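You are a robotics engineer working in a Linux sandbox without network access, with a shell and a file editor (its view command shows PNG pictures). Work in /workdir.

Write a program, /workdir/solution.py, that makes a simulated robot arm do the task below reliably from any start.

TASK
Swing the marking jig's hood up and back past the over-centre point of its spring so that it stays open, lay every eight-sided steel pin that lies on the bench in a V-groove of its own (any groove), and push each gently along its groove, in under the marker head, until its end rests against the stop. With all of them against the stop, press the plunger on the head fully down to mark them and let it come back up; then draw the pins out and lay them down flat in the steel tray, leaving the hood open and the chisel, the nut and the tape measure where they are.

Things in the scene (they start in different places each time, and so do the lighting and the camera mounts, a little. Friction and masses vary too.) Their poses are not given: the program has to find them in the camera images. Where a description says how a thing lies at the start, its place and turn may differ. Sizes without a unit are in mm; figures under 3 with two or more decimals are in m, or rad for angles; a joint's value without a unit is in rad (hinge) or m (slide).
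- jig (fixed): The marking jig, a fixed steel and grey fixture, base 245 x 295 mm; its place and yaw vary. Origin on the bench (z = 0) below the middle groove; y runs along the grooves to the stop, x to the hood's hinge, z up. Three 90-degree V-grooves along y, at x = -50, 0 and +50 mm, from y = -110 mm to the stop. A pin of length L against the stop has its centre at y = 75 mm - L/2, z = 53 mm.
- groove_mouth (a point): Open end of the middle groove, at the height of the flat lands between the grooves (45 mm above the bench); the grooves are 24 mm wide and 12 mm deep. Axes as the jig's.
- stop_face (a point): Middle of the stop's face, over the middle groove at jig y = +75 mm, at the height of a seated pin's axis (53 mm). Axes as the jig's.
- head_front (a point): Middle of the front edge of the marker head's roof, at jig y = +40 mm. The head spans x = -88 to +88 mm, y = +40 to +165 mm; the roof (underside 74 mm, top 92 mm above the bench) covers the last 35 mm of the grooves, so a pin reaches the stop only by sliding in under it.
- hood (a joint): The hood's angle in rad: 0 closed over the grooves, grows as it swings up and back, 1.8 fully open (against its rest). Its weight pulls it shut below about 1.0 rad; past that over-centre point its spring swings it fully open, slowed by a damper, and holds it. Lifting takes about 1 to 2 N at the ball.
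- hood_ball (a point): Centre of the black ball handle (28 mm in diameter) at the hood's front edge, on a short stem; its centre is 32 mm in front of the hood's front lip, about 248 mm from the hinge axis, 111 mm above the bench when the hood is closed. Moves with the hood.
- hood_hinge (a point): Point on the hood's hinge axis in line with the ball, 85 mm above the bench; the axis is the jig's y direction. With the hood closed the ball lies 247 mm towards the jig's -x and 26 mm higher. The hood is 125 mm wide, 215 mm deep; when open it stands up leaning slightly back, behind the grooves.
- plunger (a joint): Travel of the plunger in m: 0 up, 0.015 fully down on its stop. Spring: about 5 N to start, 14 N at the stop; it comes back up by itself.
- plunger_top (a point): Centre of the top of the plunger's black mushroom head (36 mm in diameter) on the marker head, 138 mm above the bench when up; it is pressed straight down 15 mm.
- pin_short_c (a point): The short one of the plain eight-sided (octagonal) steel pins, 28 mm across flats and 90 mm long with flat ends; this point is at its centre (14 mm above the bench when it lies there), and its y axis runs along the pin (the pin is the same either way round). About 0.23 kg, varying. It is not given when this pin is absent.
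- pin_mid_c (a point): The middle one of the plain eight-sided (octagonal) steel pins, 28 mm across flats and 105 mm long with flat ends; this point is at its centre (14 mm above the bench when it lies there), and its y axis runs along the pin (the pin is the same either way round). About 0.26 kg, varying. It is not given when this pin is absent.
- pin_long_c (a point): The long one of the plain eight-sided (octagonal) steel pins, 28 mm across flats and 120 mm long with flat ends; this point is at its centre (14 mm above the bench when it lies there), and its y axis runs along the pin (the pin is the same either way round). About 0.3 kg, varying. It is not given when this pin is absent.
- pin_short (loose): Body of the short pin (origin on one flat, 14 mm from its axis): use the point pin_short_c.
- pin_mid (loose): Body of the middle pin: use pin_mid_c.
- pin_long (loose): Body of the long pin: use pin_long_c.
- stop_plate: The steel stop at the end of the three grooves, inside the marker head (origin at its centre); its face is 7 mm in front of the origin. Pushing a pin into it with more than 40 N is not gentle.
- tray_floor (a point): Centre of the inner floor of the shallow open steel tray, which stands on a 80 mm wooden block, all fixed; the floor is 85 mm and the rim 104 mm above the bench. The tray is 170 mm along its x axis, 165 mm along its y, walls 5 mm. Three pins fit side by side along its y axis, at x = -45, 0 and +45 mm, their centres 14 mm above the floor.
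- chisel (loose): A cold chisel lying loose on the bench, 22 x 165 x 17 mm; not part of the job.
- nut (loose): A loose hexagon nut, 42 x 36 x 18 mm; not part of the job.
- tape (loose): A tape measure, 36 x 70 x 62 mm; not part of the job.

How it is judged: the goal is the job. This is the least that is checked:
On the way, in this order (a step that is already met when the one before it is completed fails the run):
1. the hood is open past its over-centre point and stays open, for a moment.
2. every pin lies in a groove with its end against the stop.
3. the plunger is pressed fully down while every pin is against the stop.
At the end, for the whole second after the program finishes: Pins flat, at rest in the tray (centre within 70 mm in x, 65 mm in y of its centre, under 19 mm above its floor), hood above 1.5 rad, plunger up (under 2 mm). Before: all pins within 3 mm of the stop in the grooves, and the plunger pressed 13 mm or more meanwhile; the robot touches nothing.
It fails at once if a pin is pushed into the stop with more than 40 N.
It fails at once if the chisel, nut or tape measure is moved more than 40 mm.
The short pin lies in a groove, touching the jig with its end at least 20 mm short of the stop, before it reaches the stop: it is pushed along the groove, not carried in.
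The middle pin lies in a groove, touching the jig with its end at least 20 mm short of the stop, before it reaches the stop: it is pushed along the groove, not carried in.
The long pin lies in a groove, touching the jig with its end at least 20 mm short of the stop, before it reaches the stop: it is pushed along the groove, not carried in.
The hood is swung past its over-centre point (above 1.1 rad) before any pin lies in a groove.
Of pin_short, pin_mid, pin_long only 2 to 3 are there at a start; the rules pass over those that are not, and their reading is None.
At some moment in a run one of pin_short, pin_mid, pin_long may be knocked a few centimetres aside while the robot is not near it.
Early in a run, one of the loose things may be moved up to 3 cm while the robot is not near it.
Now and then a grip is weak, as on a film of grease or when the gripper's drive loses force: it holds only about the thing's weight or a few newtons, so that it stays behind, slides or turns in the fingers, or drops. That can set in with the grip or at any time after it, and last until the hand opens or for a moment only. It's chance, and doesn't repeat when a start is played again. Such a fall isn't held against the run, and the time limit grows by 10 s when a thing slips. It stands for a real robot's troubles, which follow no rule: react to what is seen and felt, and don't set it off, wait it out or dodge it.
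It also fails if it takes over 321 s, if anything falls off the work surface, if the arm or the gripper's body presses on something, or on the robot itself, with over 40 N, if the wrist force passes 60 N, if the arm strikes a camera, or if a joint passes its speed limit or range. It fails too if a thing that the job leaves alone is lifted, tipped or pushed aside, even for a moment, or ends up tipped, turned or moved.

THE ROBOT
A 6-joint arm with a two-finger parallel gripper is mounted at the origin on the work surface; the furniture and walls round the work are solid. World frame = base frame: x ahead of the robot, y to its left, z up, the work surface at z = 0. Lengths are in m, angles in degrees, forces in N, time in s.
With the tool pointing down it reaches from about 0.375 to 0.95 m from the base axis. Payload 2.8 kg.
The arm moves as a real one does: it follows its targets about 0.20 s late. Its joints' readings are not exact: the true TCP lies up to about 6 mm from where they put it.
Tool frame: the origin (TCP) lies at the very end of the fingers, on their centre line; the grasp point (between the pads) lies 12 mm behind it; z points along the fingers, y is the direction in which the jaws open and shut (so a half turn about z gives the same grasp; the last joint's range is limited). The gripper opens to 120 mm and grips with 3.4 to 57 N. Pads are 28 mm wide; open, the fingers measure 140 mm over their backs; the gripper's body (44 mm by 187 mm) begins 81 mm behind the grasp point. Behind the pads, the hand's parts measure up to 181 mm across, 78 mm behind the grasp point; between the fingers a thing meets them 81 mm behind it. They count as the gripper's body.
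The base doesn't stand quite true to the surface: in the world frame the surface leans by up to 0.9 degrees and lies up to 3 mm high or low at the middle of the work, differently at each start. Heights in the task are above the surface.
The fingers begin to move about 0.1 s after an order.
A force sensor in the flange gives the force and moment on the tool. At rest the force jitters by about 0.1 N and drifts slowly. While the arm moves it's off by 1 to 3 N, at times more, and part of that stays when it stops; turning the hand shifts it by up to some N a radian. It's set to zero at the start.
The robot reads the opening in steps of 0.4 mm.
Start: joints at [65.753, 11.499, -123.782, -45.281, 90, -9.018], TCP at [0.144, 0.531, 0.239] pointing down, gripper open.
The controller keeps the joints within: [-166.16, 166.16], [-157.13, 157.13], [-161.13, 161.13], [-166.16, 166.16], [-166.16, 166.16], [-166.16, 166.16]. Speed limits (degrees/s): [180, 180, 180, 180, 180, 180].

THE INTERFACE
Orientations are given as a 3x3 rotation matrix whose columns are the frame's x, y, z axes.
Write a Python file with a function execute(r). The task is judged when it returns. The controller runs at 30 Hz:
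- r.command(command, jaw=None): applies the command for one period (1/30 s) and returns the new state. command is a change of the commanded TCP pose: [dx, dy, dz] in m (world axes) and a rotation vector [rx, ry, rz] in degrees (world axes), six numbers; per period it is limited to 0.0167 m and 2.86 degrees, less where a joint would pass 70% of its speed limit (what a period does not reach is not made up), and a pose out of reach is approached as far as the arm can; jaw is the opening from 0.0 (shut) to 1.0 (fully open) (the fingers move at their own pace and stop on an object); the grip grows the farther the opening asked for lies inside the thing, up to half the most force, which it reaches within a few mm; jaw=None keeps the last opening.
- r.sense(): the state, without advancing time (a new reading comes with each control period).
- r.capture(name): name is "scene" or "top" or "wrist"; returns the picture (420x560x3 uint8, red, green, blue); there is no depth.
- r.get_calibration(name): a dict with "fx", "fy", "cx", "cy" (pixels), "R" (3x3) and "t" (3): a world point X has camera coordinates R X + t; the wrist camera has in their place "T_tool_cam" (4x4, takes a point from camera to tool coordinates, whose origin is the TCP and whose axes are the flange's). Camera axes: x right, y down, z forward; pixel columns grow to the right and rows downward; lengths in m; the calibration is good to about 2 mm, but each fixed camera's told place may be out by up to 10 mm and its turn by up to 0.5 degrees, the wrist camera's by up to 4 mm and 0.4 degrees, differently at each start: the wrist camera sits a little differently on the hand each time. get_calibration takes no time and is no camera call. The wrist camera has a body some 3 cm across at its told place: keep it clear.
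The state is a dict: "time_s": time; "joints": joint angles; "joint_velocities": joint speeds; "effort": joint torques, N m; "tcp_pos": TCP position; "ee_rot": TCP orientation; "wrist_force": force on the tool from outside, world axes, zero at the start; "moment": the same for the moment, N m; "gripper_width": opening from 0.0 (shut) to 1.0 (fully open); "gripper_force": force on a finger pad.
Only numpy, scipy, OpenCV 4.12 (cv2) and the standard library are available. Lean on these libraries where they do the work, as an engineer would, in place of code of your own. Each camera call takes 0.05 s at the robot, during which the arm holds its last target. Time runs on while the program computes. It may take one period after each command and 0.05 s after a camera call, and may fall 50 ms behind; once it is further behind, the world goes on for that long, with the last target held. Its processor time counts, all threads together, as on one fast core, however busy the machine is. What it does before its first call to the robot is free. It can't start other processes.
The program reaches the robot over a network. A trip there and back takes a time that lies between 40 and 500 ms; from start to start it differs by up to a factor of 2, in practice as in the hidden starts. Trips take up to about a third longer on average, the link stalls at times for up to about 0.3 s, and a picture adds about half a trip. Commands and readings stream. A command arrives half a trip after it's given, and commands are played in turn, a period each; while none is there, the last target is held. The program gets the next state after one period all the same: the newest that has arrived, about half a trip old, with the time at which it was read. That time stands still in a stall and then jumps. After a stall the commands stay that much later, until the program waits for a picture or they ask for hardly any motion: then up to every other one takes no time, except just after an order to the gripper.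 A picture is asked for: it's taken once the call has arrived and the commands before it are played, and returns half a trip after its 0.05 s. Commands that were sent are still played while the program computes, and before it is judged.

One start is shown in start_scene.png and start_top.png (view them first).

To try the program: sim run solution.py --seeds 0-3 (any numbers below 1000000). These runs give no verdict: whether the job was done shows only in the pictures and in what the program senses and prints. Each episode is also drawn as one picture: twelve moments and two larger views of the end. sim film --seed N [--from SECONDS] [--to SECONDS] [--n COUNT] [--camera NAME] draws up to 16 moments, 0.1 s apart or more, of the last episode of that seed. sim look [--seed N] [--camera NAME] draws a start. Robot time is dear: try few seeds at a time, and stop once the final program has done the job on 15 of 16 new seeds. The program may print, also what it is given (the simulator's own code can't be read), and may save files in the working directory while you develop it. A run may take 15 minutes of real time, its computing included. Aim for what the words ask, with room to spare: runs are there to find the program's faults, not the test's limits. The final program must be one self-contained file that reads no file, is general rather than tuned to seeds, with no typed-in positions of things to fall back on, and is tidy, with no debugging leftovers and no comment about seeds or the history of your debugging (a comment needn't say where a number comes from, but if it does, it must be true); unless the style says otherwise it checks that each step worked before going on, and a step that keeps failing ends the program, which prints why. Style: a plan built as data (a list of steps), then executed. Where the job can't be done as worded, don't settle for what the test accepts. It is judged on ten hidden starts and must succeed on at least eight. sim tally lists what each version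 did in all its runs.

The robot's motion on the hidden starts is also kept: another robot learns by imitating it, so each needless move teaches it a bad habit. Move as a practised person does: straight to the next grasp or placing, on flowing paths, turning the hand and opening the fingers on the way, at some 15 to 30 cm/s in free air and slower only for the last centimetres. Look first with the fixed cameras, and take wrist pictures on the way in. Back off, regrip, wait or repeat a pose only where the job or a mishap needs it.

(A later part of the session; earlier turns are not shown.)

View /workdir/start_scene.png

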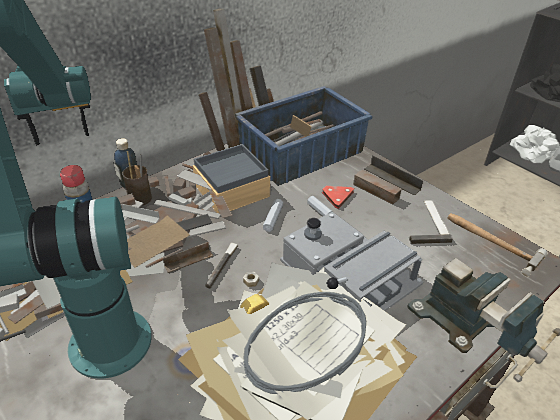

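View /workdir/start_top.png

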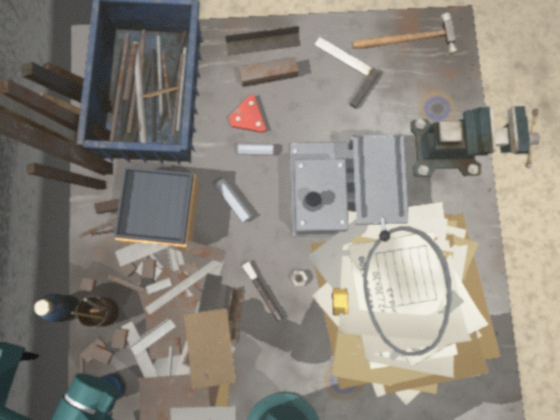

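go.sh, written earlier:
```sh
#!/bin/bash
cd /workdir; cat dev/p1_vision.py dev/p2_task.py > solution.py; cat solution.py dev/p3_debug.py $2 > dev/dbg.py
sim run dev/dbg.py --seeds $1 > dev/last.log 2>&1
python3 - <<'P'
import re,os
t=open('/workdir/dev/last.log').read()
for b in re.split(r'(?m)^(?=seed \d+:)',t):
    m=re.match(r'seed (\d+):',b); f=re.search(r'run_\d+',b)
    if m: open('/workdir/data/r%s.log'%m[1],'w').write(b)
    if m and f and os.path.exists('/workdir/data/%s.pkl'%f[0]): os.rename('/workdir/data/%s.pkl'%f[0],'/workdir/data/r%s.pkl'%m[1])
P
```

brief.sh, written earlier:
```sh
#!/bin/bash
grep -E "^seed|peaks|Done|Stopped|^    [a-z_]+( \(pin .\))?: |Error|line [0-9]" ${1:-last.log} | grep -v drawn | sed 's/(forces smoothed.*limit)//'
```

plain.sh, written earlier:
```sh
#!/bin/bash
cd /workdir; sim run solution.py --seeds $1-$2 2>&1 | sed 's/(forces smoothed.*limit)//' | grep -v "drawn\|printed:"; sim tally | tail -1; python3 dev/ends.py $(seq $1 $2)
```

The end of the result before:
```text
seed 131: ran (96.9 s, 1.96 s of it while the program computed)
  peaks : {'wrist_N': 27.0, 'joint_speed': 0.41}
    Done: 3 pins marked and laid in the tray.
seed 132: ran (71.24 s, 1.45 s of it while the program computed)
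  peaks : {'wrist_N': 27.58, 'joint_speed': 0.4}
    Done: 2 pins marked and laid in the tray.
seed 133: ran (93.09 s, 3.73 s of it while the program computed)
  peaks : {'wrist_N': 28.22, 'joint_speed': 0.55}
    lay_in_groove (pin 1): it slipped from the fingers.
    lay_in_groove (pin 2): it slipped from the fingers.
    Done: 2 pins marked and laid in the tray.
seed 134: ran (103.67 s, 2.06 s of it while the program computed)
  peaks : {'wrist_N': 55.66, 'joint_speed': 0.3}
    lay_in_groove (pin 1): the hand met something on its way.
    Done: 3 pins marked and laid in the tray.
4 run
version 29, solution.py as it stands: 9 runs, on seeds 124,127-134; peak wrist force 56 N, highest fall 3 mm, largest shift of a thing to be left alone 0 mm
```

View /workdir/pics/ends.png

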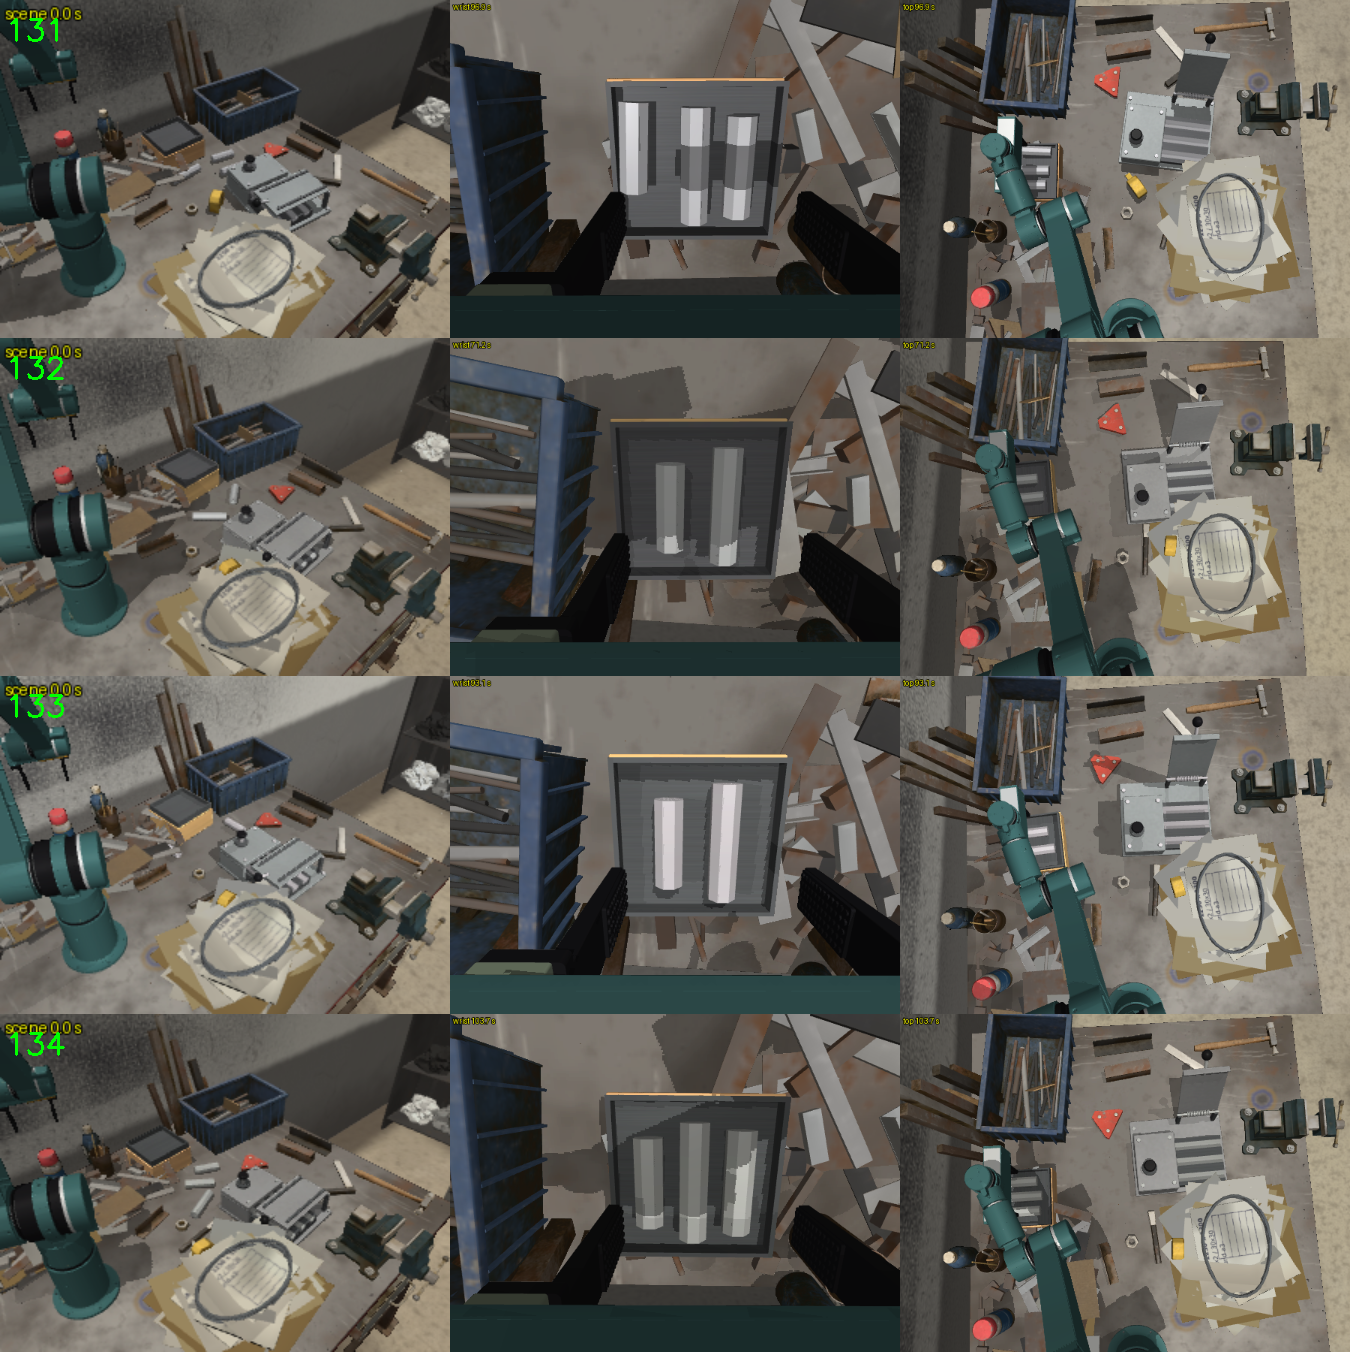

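```bash
cd /workdir; sim film --seed 134 --from 12 --to 24 --n 16 --camera wrist;  python3 -c "
import cv2,glob
im=cv2.imread(glob.glob('pics/film_*_131.png')[0])[675:]
cv2.imwrite('pics/a.png',cv2.hconcat([cv2.resize(im[80:360,180:480],None,fx=2.5,fy=2.5),cv2.resize(im[170:310,720:870],None,fx=5,fy=5)]))"
```

View /workdir/pics/part_9_134.png

View /workdir/pics/a.png

```text
picture: /workdir/pics/part_9_134.png
```

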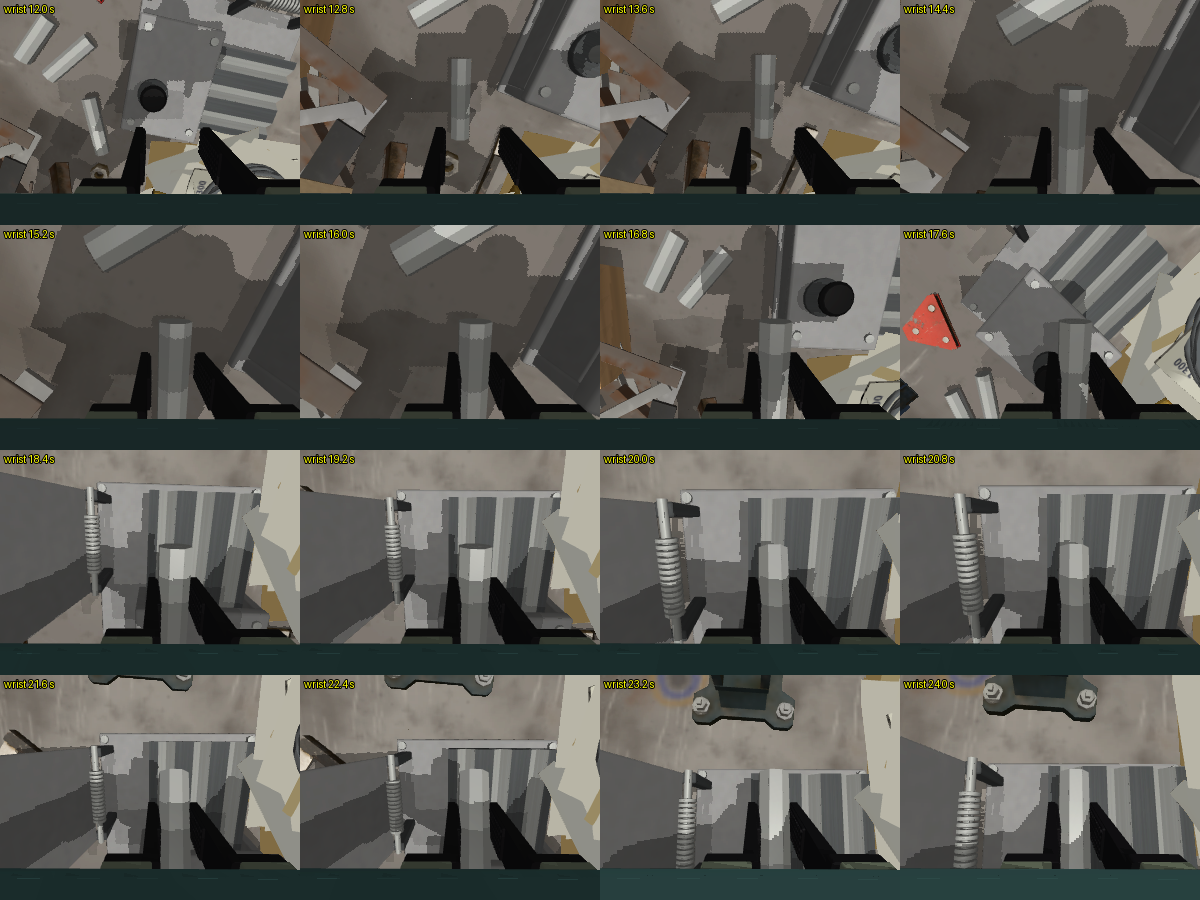

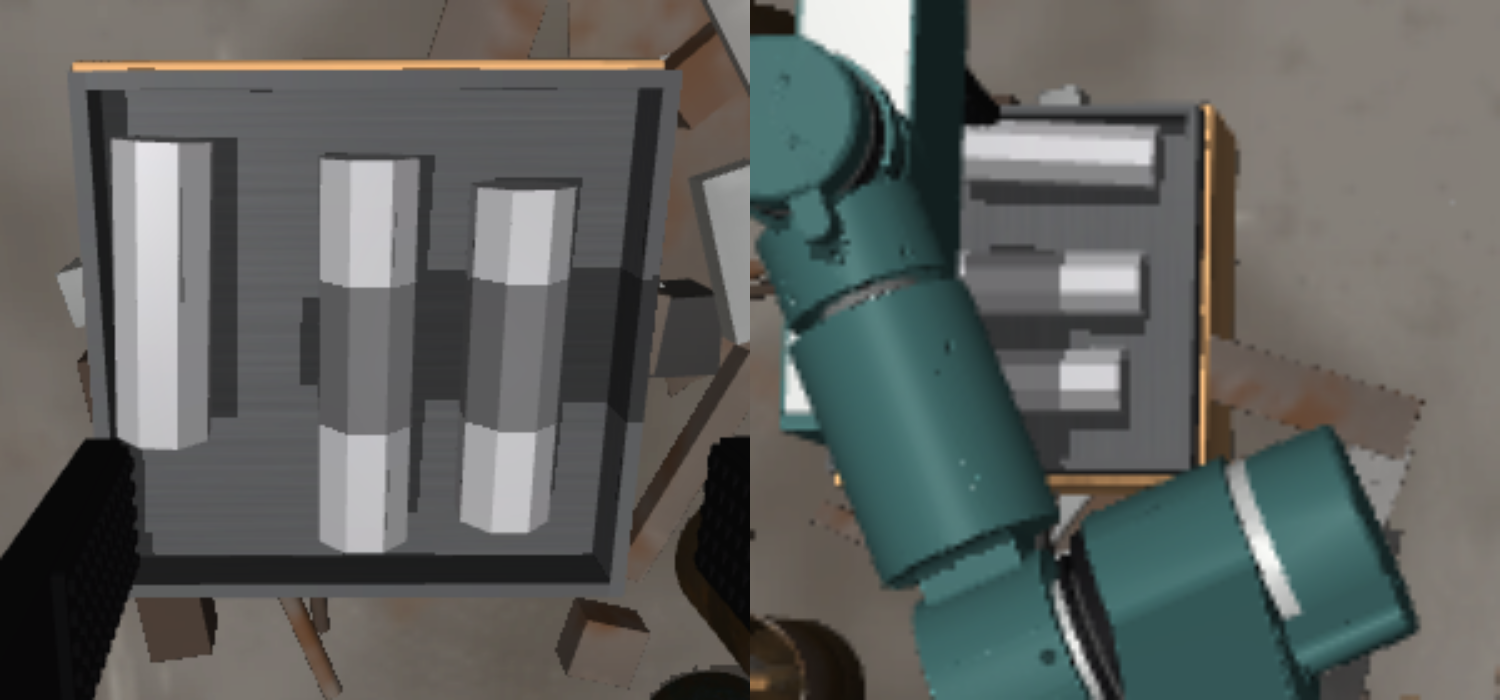

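```bash
cd /workdir/dev; ./go.sh 134; ./brief.sh;  sed -n '9,36p' ../data/r134.log | cut -c1-150; python3 show.py 134 11 20
```

View /workdir/pics/z.png

```text
seed 134: ran (102.84 s, 2.25 s of it while the program computed)
  peaks : {'wrist_N': 56.49, 'joint_speed': 0.3}
    lay_in_groove (pin 1): the hand met something on its way.
    Done: 3 pins marked and laid in the tray.
       4.6   align SHUT_JIG [ 591.6 -166.9   -8.2   -0.     0.2    4.9] 0.71 cpu 0.10
       4.6 survey_jig done
      10.2   hood 1.48
      10.2 open_hood done
      10.2   grasp (array([-0., -0., -5.,  0.,  0., -0.]), np.float64(0.042)) cpu 0.00
      12.9   pins 1 0.77 [462.6  49.2   9.8   0.    0.   25.3] 90 cpu 0.17
      12.9   grasp (array([ 0., -0., -5., -0.,  0., -0.]), np.float64(0.042)) cpu 0.00
      15.3 take done
      15.3   route 3 cpu 0.18
      18.5     held 0.76
      18.5   grip [ 1.1  0.1 -9.5  0.8 -1.1  0.1]
      18.5   align OPEN_JIG [ 590.8 -166.    -6.4    0.1    0.2    4.8] 0.64 cpu 0.03
    lay_in_groove (pin 1): the hand met something on its way.
      20.4 take done
      21.8     held 0.29
      21.8     held 0.52
      21.8     held 0.60
      21.8   grip [  0.4   0.3 -10.5   2.1 -21.5   0.1]
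      21.8   align OPEN_JIG [ 591.5 -165.4   -5.6    0.3    0.2    4.9] 0.62 cpu 0.02
      25.5   feel [ 50.6 -61.1  47. ] [-4.9  6.8  4. ]
      25.9 lay_in_groove done
      29.7   feel [ 50.3 -59.1  50.1] [ 1.  -3.5 -0.8]
      29.7 push_to_stop done
      29.7   grasp (array([  0.,   0.,  -5.,   0.,   0., 180.]), np.float64(0.042)) cpu 0.00
      29.7   route 3 cpu 0.09
      32.6   pins 1 0.25 [500.6 133.6   3.6  -0.   -0.1   6.4] 90 cpu 0.13
      32.6   pins 1 0.96 [565.7 117.7  10.1   0.   -0.  143.5] 105; 0.29 [424.7 133.9   4.2  -0.    0.1 146.8] 90 cpu 0.12
      32.6   grasp (array([  0.,   0.,  -5.,   0.,   0., 180.]), np.float64(0.042)) cpu 0.00
```

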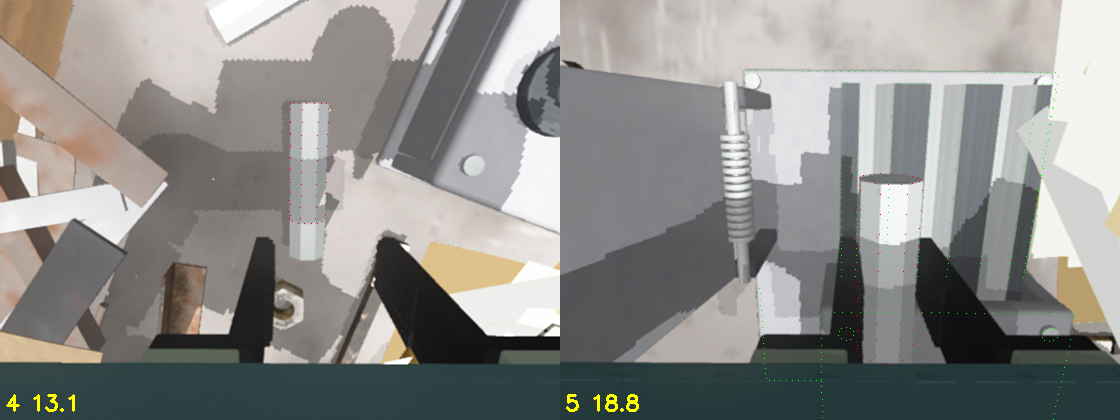

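```bash
cd /workdir; python3 - <<'EOF'
import pickle,re,numpy as np
for s in (2,3,5,6,9,17,30,102,103,104,105,106,113,114,116,117,124,134):
    L=pickle.load(open(f'data/r{s}.pkl','rb')); log=open(f'data/r{s}.log').read()
    ts=np.array([x[2]['time_s'] for x in L['states']]); F=np.array([x[2]['wrist_force'] for x in L['states']]); o=[]
    for t in map(float,re.findall(r'([\d.]+) push_to_stop done',log)):
        z=np.median(F[(ts>t-2)&(ts<t-.8)],0); m=(ts>t-.3)&(ts<t+1.2); o.append(round(np.linalg.norm((F[m]-z)[:,:2],axis=1).max(),1))
    print(s,o,end='; ')
EOF
grep -n "seen_whole\|seen_lengths\|longest\|lengths_for" dev/p2_task.py
```

```text
2 [np.float64(9.7), np.float64(10.2), np.float64(9.9)]; 3 [np.float64(11.2), np.float64(10.9), np.float64(10.3)]; 5 [np.float64(10.0), np.float64(9.9)]; 6 [np.float64(10.3), np.float64(10.1), np.float64(10.5)]; 9 [np.float64(10.8), np.float64(10.9), np.float64(10.8)]; 17 [np.float64(10.3), np.float64(9.9), np.float64(9.3)]; 30 [np.float64(11.5), np.float64(9.8), np.float64(10.4)]; 102 [np.float64(2.4), np.float64(2.4)]; 103 [np.float64(10.0), np.float64(10.7), np.float64(10.8)]; 104 [np.float64(11.0), np.float64(11.2)]; 105 [np.float64(12.3), np.float64(10.3)]; 106 [np.float64(10.1), np.float64(10.0)]; 113 [np.float64(9.6), np.float64(10.1), np.float64(10.2)]; 114 [np.float64(11.1), np.float64(11.2)]; 116 [np.float64(10.4), np.float64(13.1), np.float64(11.4), np.float64(11.2)]; 117 [np.float64(9.9), np.float64(10.1)]; 124 [np.float64(10.6)]; 134 [np.float64(10.2), np.float64(11.3), np.float64(14.6)]; 208:    seen_whole: bool = False  # whether a picture has shown its length
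628:            held.pose, held.seen_whole = arm.hand @ held.grip, False
695:    def lengths_for(self, pin):
700:    def seen_lengths(self, pin):
702:        return [pin.length] if pin.seen_whole else self.lengths_for(pin)
724:        sighting = self.scene.covered_pin(self.look_under_scrap(), pin, self.seen_lengths(pin))
733:        scene, lengths = self.scene, self.seen_lengths(pin)
757:        scene, centre, lengths = self.scene, pin.pose[:3, 3], self.seen_lengths(pin)
776:                pin.seen_whole = view.clear.take(view.pixel(view.project(beyond_ends))).all()
912:    def longest(self, pin):
913:        return max(self.seen_lengths(pin))
917:        y = ROOF_Y - (0.011 if pin.seen_whole else 0.018) - self.longest(pin) + pin.length / 2
946:        lengths, longest = self.lengths_for(pin), self.longest(pin)
948:        pin.known, pin.measured, pin.seen_whole, pin.groove = "lost", False, False, scene.groove_of(pin)
959:        arm.follow([Waypoint(behind(STOP_Y - longest - 0.004), 0.06)], blend=0.35)
960:        contact = arm.feel(scene.jig[:3, 1], 11 * MM, longest - min(lengths) + 0.02, 7, zero)
```

```bash
cd /workdir/dev; cat > e27.py <<'EOF'
from ed import *
v('''    """How much like a bare pin each pose looks: its edges, and a top that is lighter than its sides from end to end."""''',
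'''    """How much like a bare pin each pose looks: its edges, and a top that is lighter than its sides from end to end.

    A top that goes on beyond an end, lighter or bluer, counts against it: that end is only the edge of a shadow.
    """''')
v('''        light = lighter(*np.split(view.brightness.take(pixel) * seen, 3, 1))
        fill += light[:, :8].sum(1) / np.maximum(seen[:, :8].sum(1), 5) - 0.4 * light[:, 8:].sum(1)
''','''        light, blue = (lighter(*np.split(gain * channel.take(pixel) * seen, 3, 1))
                       for channel, gain in ((view.brightness, 1), (view.blueness, 4)))
        fill += light[:, :8].sum(1) / np.maximum(seen[:, :8].sum(1), 5) - 0.4 * np.maximum(light, blue)[:, 8:].sum(1)
''')
t('''    seen_whole: bool = False  # whether a picture has shown its length
''','')
t("held.pose, held.seen_whole = arm.hand @ held.grip, False","held.pose = arm.hand @ held.grip")
t.block('    def lengths_for(self, pin):','    def search(','')
t('''    def lies_on_bench(self, pin):''','''    def lengths_for(self, pin):
        """The lengths that the pin may have. Only the stop rules one out, as a picture can mislead."""
        taken = [other.length for other in self.others(pin) if other.measured]
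        return [pin.length] if pin.measured else [length for length in PIN_LENGTHS if length not in taken]

    def overhang(self, pin):
        """How far the pin may reach from its supposed centre towards the end that the camera cannot see."""
        return max(self.lengths_for(pin)) - pin.length / 2

    def lies_on_bench(self, pin):''')
t('''                beyond_ends = apply(T, box_corners(pin.box * (1.2, 0.4, 0)) + PIN_RADIUS * UP)
                pin.seen_whole = view.clear.take(view.pixel(view.project(beyond_ends))).all()
''','')
t.block('    def longest(self, pin):','    def place_in_groove','')
t("y = ROOF_Y - (0.011 if pin.seen_whole else 0.018) - self.longest(pin) + pin.length / 2","y = ROOF_Y - 0.012 - self.scene.overhang(pin)")
t("way = centre[1] + pin.length / 2 - ROOF_Y + 0.012","way = centre[1] + self.scene.overhang(pin) - ROOF_Y + 0.012")
t("lengths, longest = self.lengths_for(pin), self.longest(pin)","lengths = scene.lengths_for(pin)")
t('''pin.known, pin.measured, pin.seen_whole, pin.groove = "lost", False, False, scene.groove_of(pin)''','''pin.known, pin.measured, pin.groove = "lost", False, scene.groove_of(pin)''')
t("behind(STOP_Y - longest - 0.004)","behind(STOP_Y - max(lengths) - 0.004)")
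t("11 * MM, longest - min(lengths) + 0.02","15 * MM, np.ptp(lengths) + 0.02")
t("self.scene.covered_pin(self.look_under_scrap(), pin, self.seen_lengths(pin))","self.scene.covered_pin(self.look_under_scrap(), pin, self.scene.lengths_for(pin))")
t("scene, lengths = self.scene, self.seen_lengths(pin)","scene, lengths = self.scene, self.scene.lengths_for(pin)")
t("pin.pose[:3, 3], self.seen_lengths(pin)","pin.pose[:3, 3], self.scene.lengths_for(pin)")
t('''            points = np.vstack([points, apply(held.grip, surface_points(held.box, 0.03))])
''','''            body = held.box * (2 * self.overhang(held) / held.length, 1, 1)
            points = np.vstack([points, apply(held.grip, surface_points(body, 0.03))])
''')
EOF
python3 e27.py; sed -i 's/117,124)/117,124,134)/' t22.py; python3 t22.py; for k in 14 15 16; do python3 t$k.py 2>&1 | tail -12; done; awk 'length>120' p1_vision.py p2_task.py
```

```text
2 90>90 0.87  | 105>105 0.76 
3 90>90 0.91  | 120>120 0.73  | 105>105 0.89 
5 105>105 0.91  | 120>120 0.92 
6 105>105 0.90  | 90>90 0.87 
7 90>105 0.48  | 120>120 0.94  | 105>105 0.93 
9 90>90 0.93  | 120>120 0.93  | 105>105 0.90 
13 90>90 0.78  | 105>105 0.83 
17 90>90 0.91  | 105>105 0.91  | 120>120 0.96 
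30 90>90 0.92  | 120>120 0.89  | 105>105 0.91 
31 90>90 0.92  | 105>105 0.78  | 120>120 0.95 
102 120>120 0.95 
103 105>105 0.93  | 90>90 0.88 
104 90>90 0.81  | 120>120 0.82 
105 120>120 0.86  | 90>90 0.64 
106 90>90 0.91  | 90>90 0.90  | 120>120 0.76 
113 105>105 0.90  | 90>90 0.84  | 90>90 0.83  | 120>120 0.87 PART | 120>120 0.91 
114 105>105 0.93 
116 105>105 0.84  | 120>120 0.87  | 90>90 0.91 
117 90>90 0.93  | 120>120 0.94 
124 90>90 0.79  | 105>120 0.80 PART
134 90>120 0.71  | 105>105 0.94  | 90>90 0.89 
Traceback (most recent call last):
  File "/workdir/dev/t14.py", line 20, in <module>
    for seed,idx in eval(sys.argv[1]):
                         ~~~~~~~~^^^
IndexError: list index out of range
19 0.74 [34. 16. 98. -1.] True 0.31s | 0.80 [-49.  -0. 100.  -0.] True 0.21s | 0.86 [ -6.   1. 100.   0.] True 0.10s
21 0.78 [33. 16. 99. -2.] True 0.38s | 0.91 [-49.  -0. 101.   1.] True 0.27s | 0.91 [ -7.   1. 101.   0.] True 0.11s
22 0.81 [ 35.  15. 102.   1.] True 0.28s | 0.91 [-48.  -1. 100.  -0.] True 0.14s | 0.87 [ -5.   0. 100.   0.] True 0.09s
24 0.76 [ 33.  17. 100.  -1.] True 0.32s | 0.76 [-49.   1. 101.   0.] True 0.20s | 0.83 [ -6.   2. 100.   0.] True 0.10s
25 0.77 [ 34.  15. 101.  -0.] True 0.28s | 0.80 [-48.  -1. 100.   0.] True 0.13s | 0.83 [ -5.  -0. 101.   0.] True 0.09s
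27 0.72 [ 33.  16. 100.  -2.] True 0.30s | 0.90 [-49.  -0. 101.   1.] True 0.20s | 0.92 [ -7.   1. 101.   0.] True 0.10s
[(np.float64(0.72), array([ 34.,  16., 100.,  -1.,  -1.,  91.]))]
  grasp None
[(np.float64(0.75), array([ 34.,  16., 101.,   0.,   0.,  90.]))]
  grasp (array([  0.,   0.,  -5.,  10.,   0., 180.]), np.float64(0.038))
[(np.float64(0.73), array([ 34.,  15., 101.,   1.,  -0.,  90.]))]
  grasp (array([-16.,   0.,  -5.,  10.,   0., 180.]), np.float64(0.038))
14 sweep [array([ 18.,   5., 104.,  83.]), array([ 84., -31., 105.,  89.]), array([109.,  17., 104.,  44.]), array([ 88., -36., 105.,  83.]), array([112., -14., 104.,  32.]), array([111.,   3., 104.,  32.]), array([112.,  -2., 104.,  41.]), array([111., -21., 105.,  35.]), array([112.,  -5., 104.,  47.]), array([ 90.,  49., 104.,  50.]), array([  33.,  -69.,  105., -175.]), array([111.,  16., 104.,  29.])]
   free 0.71 [ 19.  13. 103.  -2. -12.  85.] [ True] [[ 6.  9. 12. 15. 18. 21. 24. 22. 13.]]
   found [(np.float64(0.85), array([20., 16., 98., -3., -0., 84.])), (np.float64(0.41), array([ 78., -24., 117.,  -2.,  -2.,  91.]))]
15 sweep [array([ 50.,   1., 104.,  83.]), array([ 14.,  -2., 104.,  83.]), array([100.,   1., 104.,  89.]), array([ 68., -17., 104.,  83.]), array([  24.,  -64.,  105., -175.]), array([ 82.,  31., 104.,  86.]), array([ 49.,  69., 103., 104.]), array([ -21.,   16.,  104., -178.]), array([ 36.,  65., 103., 179.]), array([ 32., -67., 105.,   8.]), array([ 35.,  68., 103.,  17.]), array([  29.,  -53.,  105., -178.])]
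   free 0.82 [ 16.  16. 101.   4.  -7.  81.] [ True] [[ 9. 11. 12. 14. 16. 18. 20. 18.  6.]]
   found [(np.float64(0.84), array([16., 15., 99.,  4., -1., 81.])), (np.float64(0.74), array([ 52.,  16., 104.,   0.,  -2.,  84.])), (np.float64(0.44), array([100.,  -8., 102.,  -1.,  10.,  88.]))]
16 sweep [array([ 50.,   2., 104.,  86.]), array([ 14.,  -2., 104.,  83.]), array([ 73.,  -0., 104.,  86.]), array([103.,  17., 104.,  89.]), array([102.,  32., 104.,  80.]), array([ 38., -62., 105., 176.]), array([-21.,  14., 104., 179.]), array([ 30.,   4., 104.,  83.]), array([ 35.,  64., 103.,  11.]), array([101.,  31., 104.,  68.]), array([ 32., -67., 105.,   8.]), array([ 66.,  -1., 104., 104.])]
   free 0.83 [ 16.  15. 100.   7.  -8.  80.] [False] [[ 6.  8. 10. 12. 15. 17. 19. 18.  6.]]
   found [(np.float64(0.86), array([ 17.,  14., 100.,   3.,   0.,  81.])), (np.float64(0.65), array([ 50., -16., 106.,  -1.,   3.,  85.]))]
17 sweep [array([ 50.,   1., 104.,  83.]), array([ 14.,  -1., 104.,  80.]), array([100.,  -7., 104.,  89.]), array([100.,   1., 104.,  89.]), array([ 70.,  -1., 104.,  83.]), array([ 31.,  66., 103.,  92.]), array([ -21.,   16.,  104., -178.]), array([ 35.,  68., 103.,  17.]), array([ 77.,  -2., 104.,  83.]), array([ 92.,  31., 104.,  86.]), array([ 78.,  61., 103.,  95.]), array([  32.,  -66.,  105., -175.])]
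   free 0.79 [ 16.  16. 102.   3.  -7.  81.] [ True] [[ 9. 11. 13. 15. 17. 19. 20. 18.  6.]]
   found [(np.float64(0.86), array([16., 15., 99.,  1., -3., 80.])), (np.float64(0.72), array([ 51.,  16., 101.,   2.,  -2.,  84.])), (np.float64(0.45), array([ 97.,   8., 114.,  -0.,  -5.,  90.]))]
```

```bash
cd /workdir/dev; python3 - <<'EOF'
from ed import *
t('''            body = held.box * (2 * self.overhang(held) / held.length, 1, 1)
            points = np.vstack([points, apply(held.grip, surface_points(body, 0.03))])
''','''            points = np.vstack([points, apply(held.grip, surface_points(held.box, 0.03))])
''')
t('''        """Pushes on the pin's tail with the shut fingers until the stop is felt, which also measures the pin."""''',
'''        """Pushes on the pin's tail with the shut fingers until the stop is felt, which also measures the pin.

        It goes by feel from the place where the longest pin that this could be would reach the stop.
        """''')
EOF
./go.sh 134; ./brief.sh; grep -E "feel|pins 1|grip" ../data/r134.log | cut -c1-110; cd ..; python3 - <<'EOF'
import pickle,re,numpy as np
L=pickle.load(open(f'data/r134.pkl','rb')); log=open(f'data/r134.log').read()
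ts=np.array([x[2]['time_s'] for x in L['states']]); F=np.array([x[2]['wrist_force'] for x in L['states']])
for t in map(float,re.findall(r'([\d.]+) push_to_stop done',log)):
    z=np.median(F[(ts>t-2)&(ts<t-.8)],0); m=(ts>t-.3)&(ts<t+1.2); print(np.linalg.norm((F[m]-z)[:,:2],axis=1).max())
EOF
```

```text
seed 134: ran (99.47 s, 1.88 s of it while the program computed)
  peaks : {'wrist_N': 30.27, 'joint_speed': 0.3}
    Done: 3 pins marked and laid in the tray.
      12.8   pins 1 0.71 [448.8  42.8  11.4  -0.    0.1  25.2] 120 cpu 0.12
      18.4   grip [ 1.7  0.1 -9.2  0.7 -1.1  0. ]
      21.8   feel [ 50.4 -30.9  42. ] [-7.3  6.   4.9]
      25.9   feel [ 50.  -58.8  50.5] [ 0.1 -4.1 -0.5]
      28.8   pins 1 0.31 [539.  133.9  15.5   0.   -0.  155.5] 90 cpu 0.13
      28.8   pins 1 0.95 [565.7 117.6  10.3   0.    0.  143.5] 105; 0.33 [419.5 140.5  12.3   0.   -0.  144.7]
      34.0   grip [-0.2 -0.1 -6.5  0.3 -1.4  0.1]
      36.8   feel [ -0.  -25.4  45.5] [-5.5  4.8  3.3]
      40.7   feel [  0.1 -43.7  50.3] [-0.2 -4.2 -1.4]
      43.6   pins 1 0.87 [582.3 182.1   9.6   0.   -0.1 154.8] 90 cpu 0.02
      48.9   grip [-0.2  0.  -6.2  0.1 -1.   0.1]
      51.1   feel [-50.  -17.6  48.7] [-4.2  5.2  4.8]
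      54.7   feel [-49.7 -28.5  50.2] [-0.3 -3.6 -1.2]
      59.0   feel [-19.5 124.6 138. ] [-4.1  4.6  5.8]
      61.6   feel [-19.5 124.6 123. ] [-15.3   6.7  19.7]
      68.5   grip [-13.3  -0.1  -9.2  -1.2  -0.6  -0.1]
      70.8   feel ('tray', array([ 46.3, -13.3,  91.4])) [-1.6  3.1  3.8]
      80.1   grip [-6.6 -0.  -7.2  0.7 -0.6 -0.2]
      82.5   feel ('tray', array([-43.8,  -6.7,  93.8])) [-1.8  2.9  3.6]
      86.0   pins 1 0.69 [ 644.5 -203.    45.6   -0.3    0.4  -85.5] 120; 0.31 [ 545.9 -236.7   45.4    0.3   
      93.3   grip [ 1.6  0.1 -5.6  0.3 -0.7 -0.1]
      95.8   feel ('tray', array([ 1.3,  1.5, 94.1])) [-1.8  3.4  3.8]
13.071983903739877
13.354165107346176
12.133940071938328
```

```bash
cd /workdir; cmp <(cat dev/p1_vision.py dev/p2_task.py) solution.py; dev/plain.sh 135 138
```

View /workdir/pics/ends.png

```text
seed 135: ran (82.27 s, 2.44 s of it while the program computed)
  peaks : {'wrist_N': 31.74, 'joint_speed': 0.34}
    lay_in_tray (pin 1): the pin did not come to rest where it should.
    check_tray: a pin does not lie flat in the tray.
    check_tray: a pin does not lie flat in the tray.
    check_tray: a pin does not lie flat in the tray.
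    check_tray: a pin does not lie flat in the tray.
    check_tray: a pin does not lie flat in the tray.
    check_tray: a pin does not lie flat in the tray.
    Stopped: this step failed 5 times.
seed 136: ran (84.35 s, 3.07 s of it while the program computed)
  peaks : {'wrist_N': 32.73, 'joint_speed': 0.53}
    take (pin 1): the hand met something on its way.
    locate (pin 1): no pin is to be found there, so it is taken for a false sighting.
    Done: 2 pins marked and laid in the tray.
seed 137: ran (76.75 s, 1.57 s of it while the program computed)
  peaks : {'wrist_N': 28.74, 'joint_speed': 0.32}
    Done: 2 pins marked and laid in the tray.
seed 138: ran (121.09 s, 4.41 s of it while the program computed)
  peaks : {'wrist_N': 30.08, 'joint_speed': 0.46}
    check_tray: a pin does not lie flat in the tray.
    lay_in_tray (pin 3): the pin did not come to rest where it should.
    Done: 3 pins marked and laid in the tray.
4 run
version 32, solution.py as it stands: 4 runs, on seeds 135-138; peak wrist force 33 N, highest fall 4 mm, largest shift of a thing to be left alone 26 mm
```

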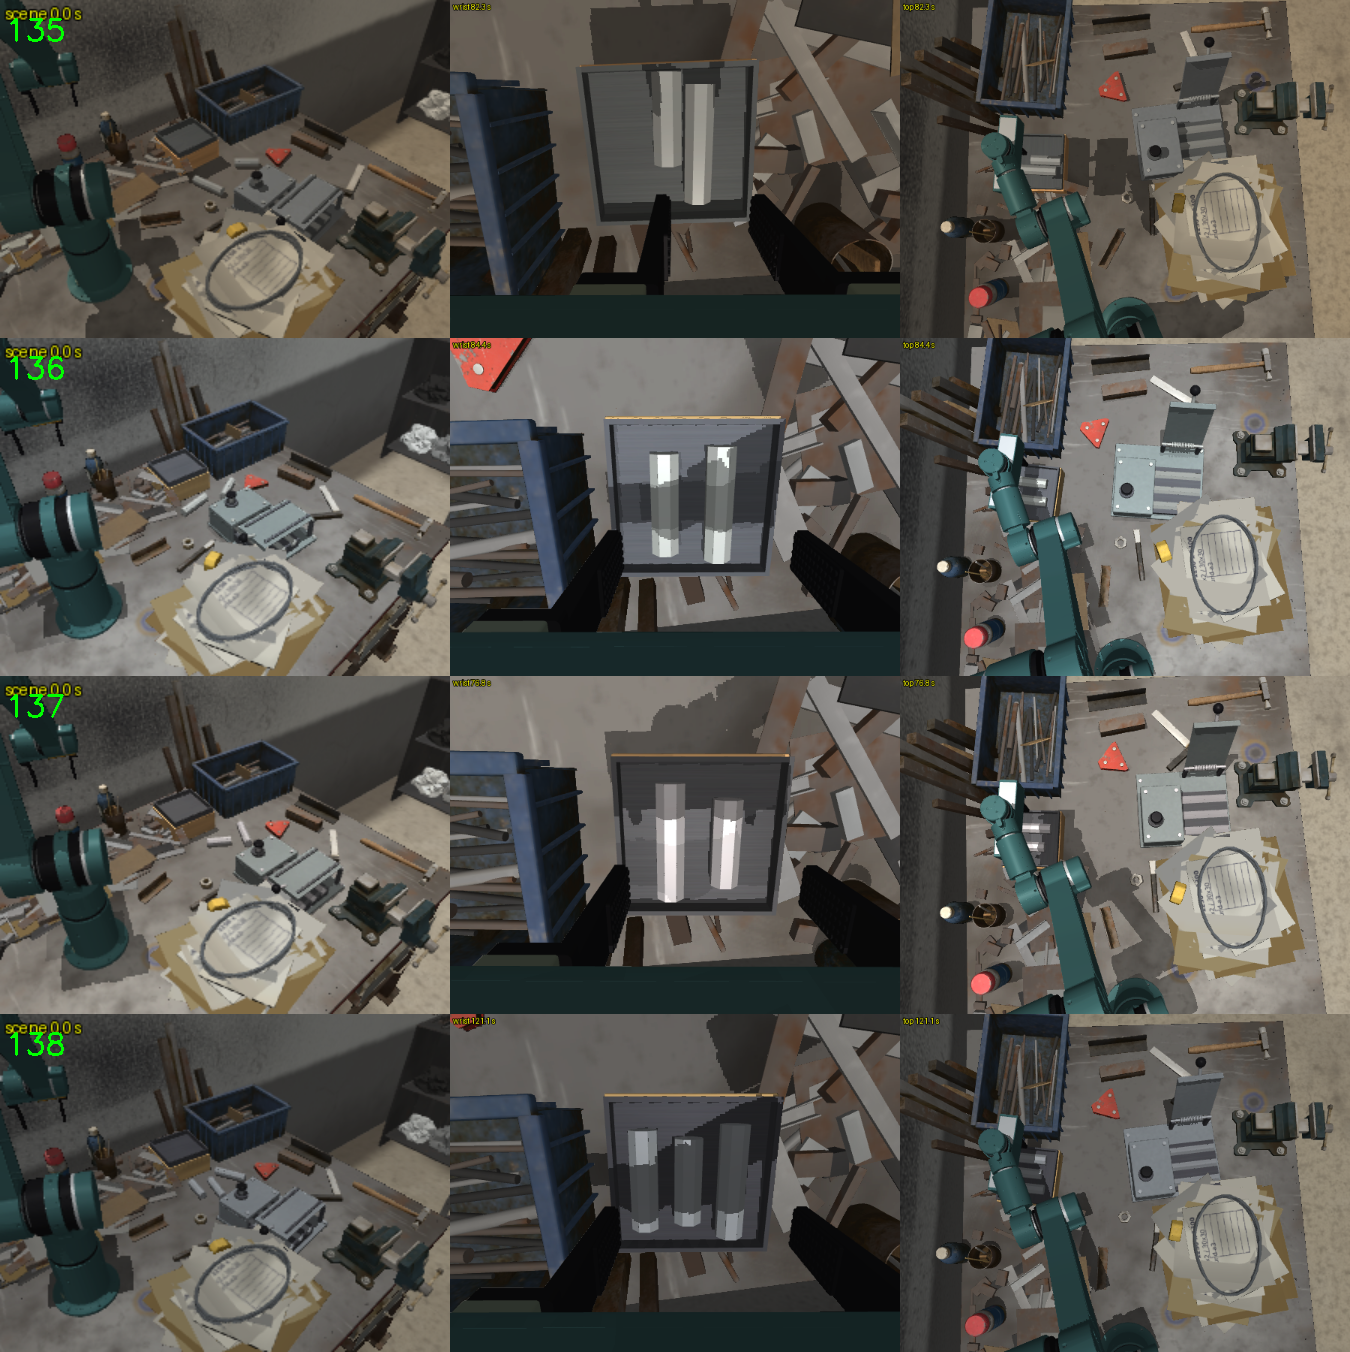

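```bash
cd /workdir; sim film --seed 136 --from 12 --to 26 --n 12 --camera top; cd dev; ./go.sh 135,136,138; ./brief.sh; sim tally | tail -2; sed -n '/mark done/,$p' ../data/r135.log | cut -c1-170| grep -v route; sed -n '5,26p' ../data/r136.log | cut -c1-150;  sed -n '/mark done/,$p' ../data/r138.log | cut -c1-170 | grep -v route
```

View /workdir/pics/part_10_136.png

```text
picture: /workdir/pics/part_10_136.png
seed 135: ran (81.72 s, 2.12 s of it while the program computed)
  peaks : {'wrist_N': 31.82, 'joint_speed': 0.29}
    lay_in_tray (pin 1): the pin did not come to rest where it should.
    check_tray: a pin does not lie flat in the tray.
    check_tray: a pin does not lie flat in the tray.
    check_tray: a pin does not lie flat in the tray.
    check_tray: a pin does not lie flat in the tray.
    check_tray: a pin does not lie flat in the tray.
    check_tray: a pin does not lie flat in the tray.
    Stopped: this step failed 5 times.
seed 136: ran (84.84 s, 2.11 s of it while the program computed)
  peaks : {'wrist_N': 37.71, 'joint_speed': 0.53}
    take (pin 1): the hand met something on its way.
    locate (pin 1): no pin is to be found there, so it is taken for a false sighting.
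    Done: 2 pins marked and laid in the tray.
seed 138: ran (106.24 s, 1.52 s of it while the program computed)
  peaks : {'wrist_N': 29.91, 'joint_speed': 0.46}
    Done: 3 pins marked and laid in the tray.
version 32, solution.py: 4 runs, on seeds 135-138; peak wrist force 33 N, highest fall 4 mm, largest shift of a thing to be left alone 26 mm
The program as it stands hasn't run.
      53.2 mark done
      53.2   grasp (array([16.,  0., -5.,  0.,  0., -0.]), np.float64(0.038)) cpu 0.01
      56.2 take done
      60.0     held 0.66
      60.0   grip [-15.8   0.1  -1.9   2.9  -0.5  -0.2]
      60.0   align TRAY [502.8 286.2  -8.3  -0.6   0.6   0. ] 0.70 cpu 0.10
      62.6   feel ('tray', array([ 29.4, -15.8,  97.7])) [ 1.6 -1.7  3.5]
      62.9 lay_in_tray done
      65.6   again 0.83 [ 1.8 -0.  -0.7 -0.1  0.2  0.2] cpu 0.11
      65.6   grasp (array([ 0.,  0., -5., -0.,  0., -0.]), np.float64(0.038)) cpu 0.00
      67.9 take done
      71.8     held 0.78
      71.8   grip [ 1.2  0.1 -3.3 -1.9  0.2 -0. ]
      71.8   pins 1 0.49 [503.8 256.7  93.9   2.   -1.3 105.3] 90; 0.43 [603.3 265.9  90.4   0.4  14.5  90.3] 90 cpu 0.36
      71.8   again 0.04 [ 3.  -4.3  0.4 -0.  -0.1  0. ] cpu 0.37
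      73.6   feel ('tray', array([-26.4,   1.3, 124.9])) [ 1.3 -2.4  2.9]
    lay_in_tray (pin 1): the pin did not come to rest where it should.
      75.7   pins 1 0.43 [403.4 343.9  32.2   1.6   9.6  91.3] 120; 0.36 [319.  244.5  20.9   1.  -14.4 125.4] 120 cpu 0.94
      75.7   pins 1 0.47 [610.4 282.5  73.3   2.4   5.   88.3] 120; 0.40 [399.  269.7  69.    4.   -5.2  89.8] 120 cpu 0.62
      75.7   pins 1 0.96 [465.1 285.6  94.    0.6   1.1  81.3] 120; 0.68 [505.6 277.4 107.4  -3.1 -14.8  87.4] 120 cpu 0.44
      75.7   grasp (array([ -0.,   0.,  -5.,   0.,   0., 180.]), np.float64(0.035)) cpu 0.00
      77.8   pins 2 0.93 [465.2 285.5  92.6   0.8  -0.3  81.2] 120 cpu 0.35
      77.8 search done
    check_tray: a pin does not lie flat in the tray.
    check_tray: a pin does not lie flat in the tray.
    check_tray: a pin does not lie flat in the tray.
    check_tray: a pin does not lie flat in the tray.
    check_tray: a pin does not lie flat in the tray.
    check_tray: a pin does not lie flat in the tray.
    Stopped: this step failed 5 times.
       0.0   align SHUT_JIG [ 573.3 -107.9    0.     0.    -0.    -2. ] 0.78 cpu 0.13
       0.0   align TRAY [541.3 316.5  -0.   -0.   -0.   -4.9] 0.83 cpu 0.07
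       0.0   align CRATE [660.5 229.3   0.    0.   -0.   -3.5] 0.84 cpu 0.05
       0.0 init 2 cpu 0.79
       4.1   align SHUT_JIG [ 558.6 -121.6   -5.5    0.5    0.5   -2.4] 0.75 cpu 0.12
       4.1 survey_jig done
       9.5   hood 1.38
       9.5 open_hood done
      13.3   pins 2 0.37 [294.4  34.9  12.1   0.7  -0.   48.6] 105 cpu 0.36
      13.3 find_covered_pins done
      13.3   grasp (array([  0.,  -0.,  -5.,   0.,   0., 180.]), np.float64(0.072)) cpu 0.01
    take (pin 1): the hand met something on its way.
      23.6   pins 2 0.00 [325.2  95.4  12.3   0.5   0.5  -2.4] 90 cpu 0.06
    locate (pin 1): no pin is to be found there, so it is taken for a false sighting.
      24.2   grasp (array([ 0., -0., -5., 10.,  0., -0.]), np.float64(0.042)) cpu 0.11
      26.6   pins 1 0.97 [498.9 161.1  11.9  -0.1   0.1   9.1] 120 cpu 0.25
      26.6   grasp (array([ 4.,  0., -5., 10.,  0.,  0.]), np.float64(0.042)) cpu 1.57
      29.4 take done
      29.4   route 3 cpu 0.27
      32.3     held 0.76
      32.3   grip [ -2.3   0.   -8.7 -11.3  -1.1   0.2]
      32.3   align OPEN_JIG [ 559.  -119.7   -4.4    0.5    0.4   -2.4] 0.49 cpu 0.05
      65.2 mark done
      65.2   grasp (array([-0.,  0., -5., -0.,  0.,  0.]), np.float64(0.038)) cpu 0.00
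      68.3 take done
      72.1     held 0.73
      72.1   grip [ 2.4 -0.3 -6.  -1.   0.2 -0. ]
      72.1   align TRAY [536.5 309.7  -6.    0.    0.9  -5.9] 0.74 cpu 0.06
      74.4   feel ('tray', array([46.9,  2.9, 95.1])) [-3.6 -3.4  3.7]
      74.7 lay_in_tray done
      77.5   again 0.75 [ 3.5  1.3 -0.3 -0.  -0.6  0. ] cpu 0.08
      77.5   grasp (array([ 8., -0., -5.,  0.,  0.,  0.]), np.float64(0.038)) cpu 0.01
      79.8 take done
      83.7     held 0.79
      83.7   grip [-6.2 -0.  -2.8 -0.4  0.3 -0.1]
      83.7   pins 1 0.83 [527.5 325.6  92.1   1.6  -0.3  84. ] 120; 0.40 [608.9 278.9 103.5   3.9  -0.3  84.5] 120 cpu 0.34
      83.7   again 0.83 [-14.9 -57.   -1.1   0.7  -0.3 180. ] cpu 0.35
      87.4   feel ('tray', array([46.1, -6.3, 96. ])) [-3.2 -2.9  2.8]
      87.9 lay_in_tray done
      90.8   again 0.76 [ 3.8  1.3 -0.6 -0.  -0.1 -0.1] cpu 0.10
      90.8   grasp (array([16., -0., -5., -0.,  0.,  0.]), np.float64(0.038)) cpu 0.01
      93.2 take done
      96.9     held 0.79
      96.9   grip [-12.9  -0.2  -3.1  -0.6   0.7  -0.1]
      96.9   again 0.80 [-0.5  1.8  0.2  0.1 -0.1  0.1] cpu 0.01
      96.9   pins 1 0.77 [527.3 329.1  97.    1.2 -12.3  85. ] 120; 0.38 [589.3 279.7 115.4  -1.8  -0.8  87.3] 120 cpu 0.39
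      96.9   again 0.71 [ 0.1  0.1  0.3 -0.1 -0.1  0.1] cpu 0.40
     102.3   feel ('tray', array([-50.7, -12.7,  96. ])) [-3.8 -3.2  5.1]
     102.6 lay_in_tray done
     104.0   pins 1 0.74 [490.8 315.4  94.5   0.3   1.   84.1] 90; 0.52 [552.2 304.4 109.7  -0.2  -6.5  86.2] 90 cpu 0.40
     104.0   again 0.72 [-1.1  4.3 -0.   0.  -0.3 -0.1] cpu 0.51
     104.0   again 0.86 [0.3 3.6 1.2 0.1 0.1 0.1] cpu 0.10
     104.0   again 0.91 [-0.3 -3.6  1.  -0.1  0.4  0.5] cpu 0.10
     104.0   hood 1.8
     104.0 inspect done
    Done: 3 pins marked and laid in the tray.
seed 135 drawn, picture: /workdir/pics/film_159_135.png
seed 136 drawn, picture: /workdir/pics/film_159_136.png
seed 138 drawn, picture: /workdir/pics/film_159_138.png
3 run
```

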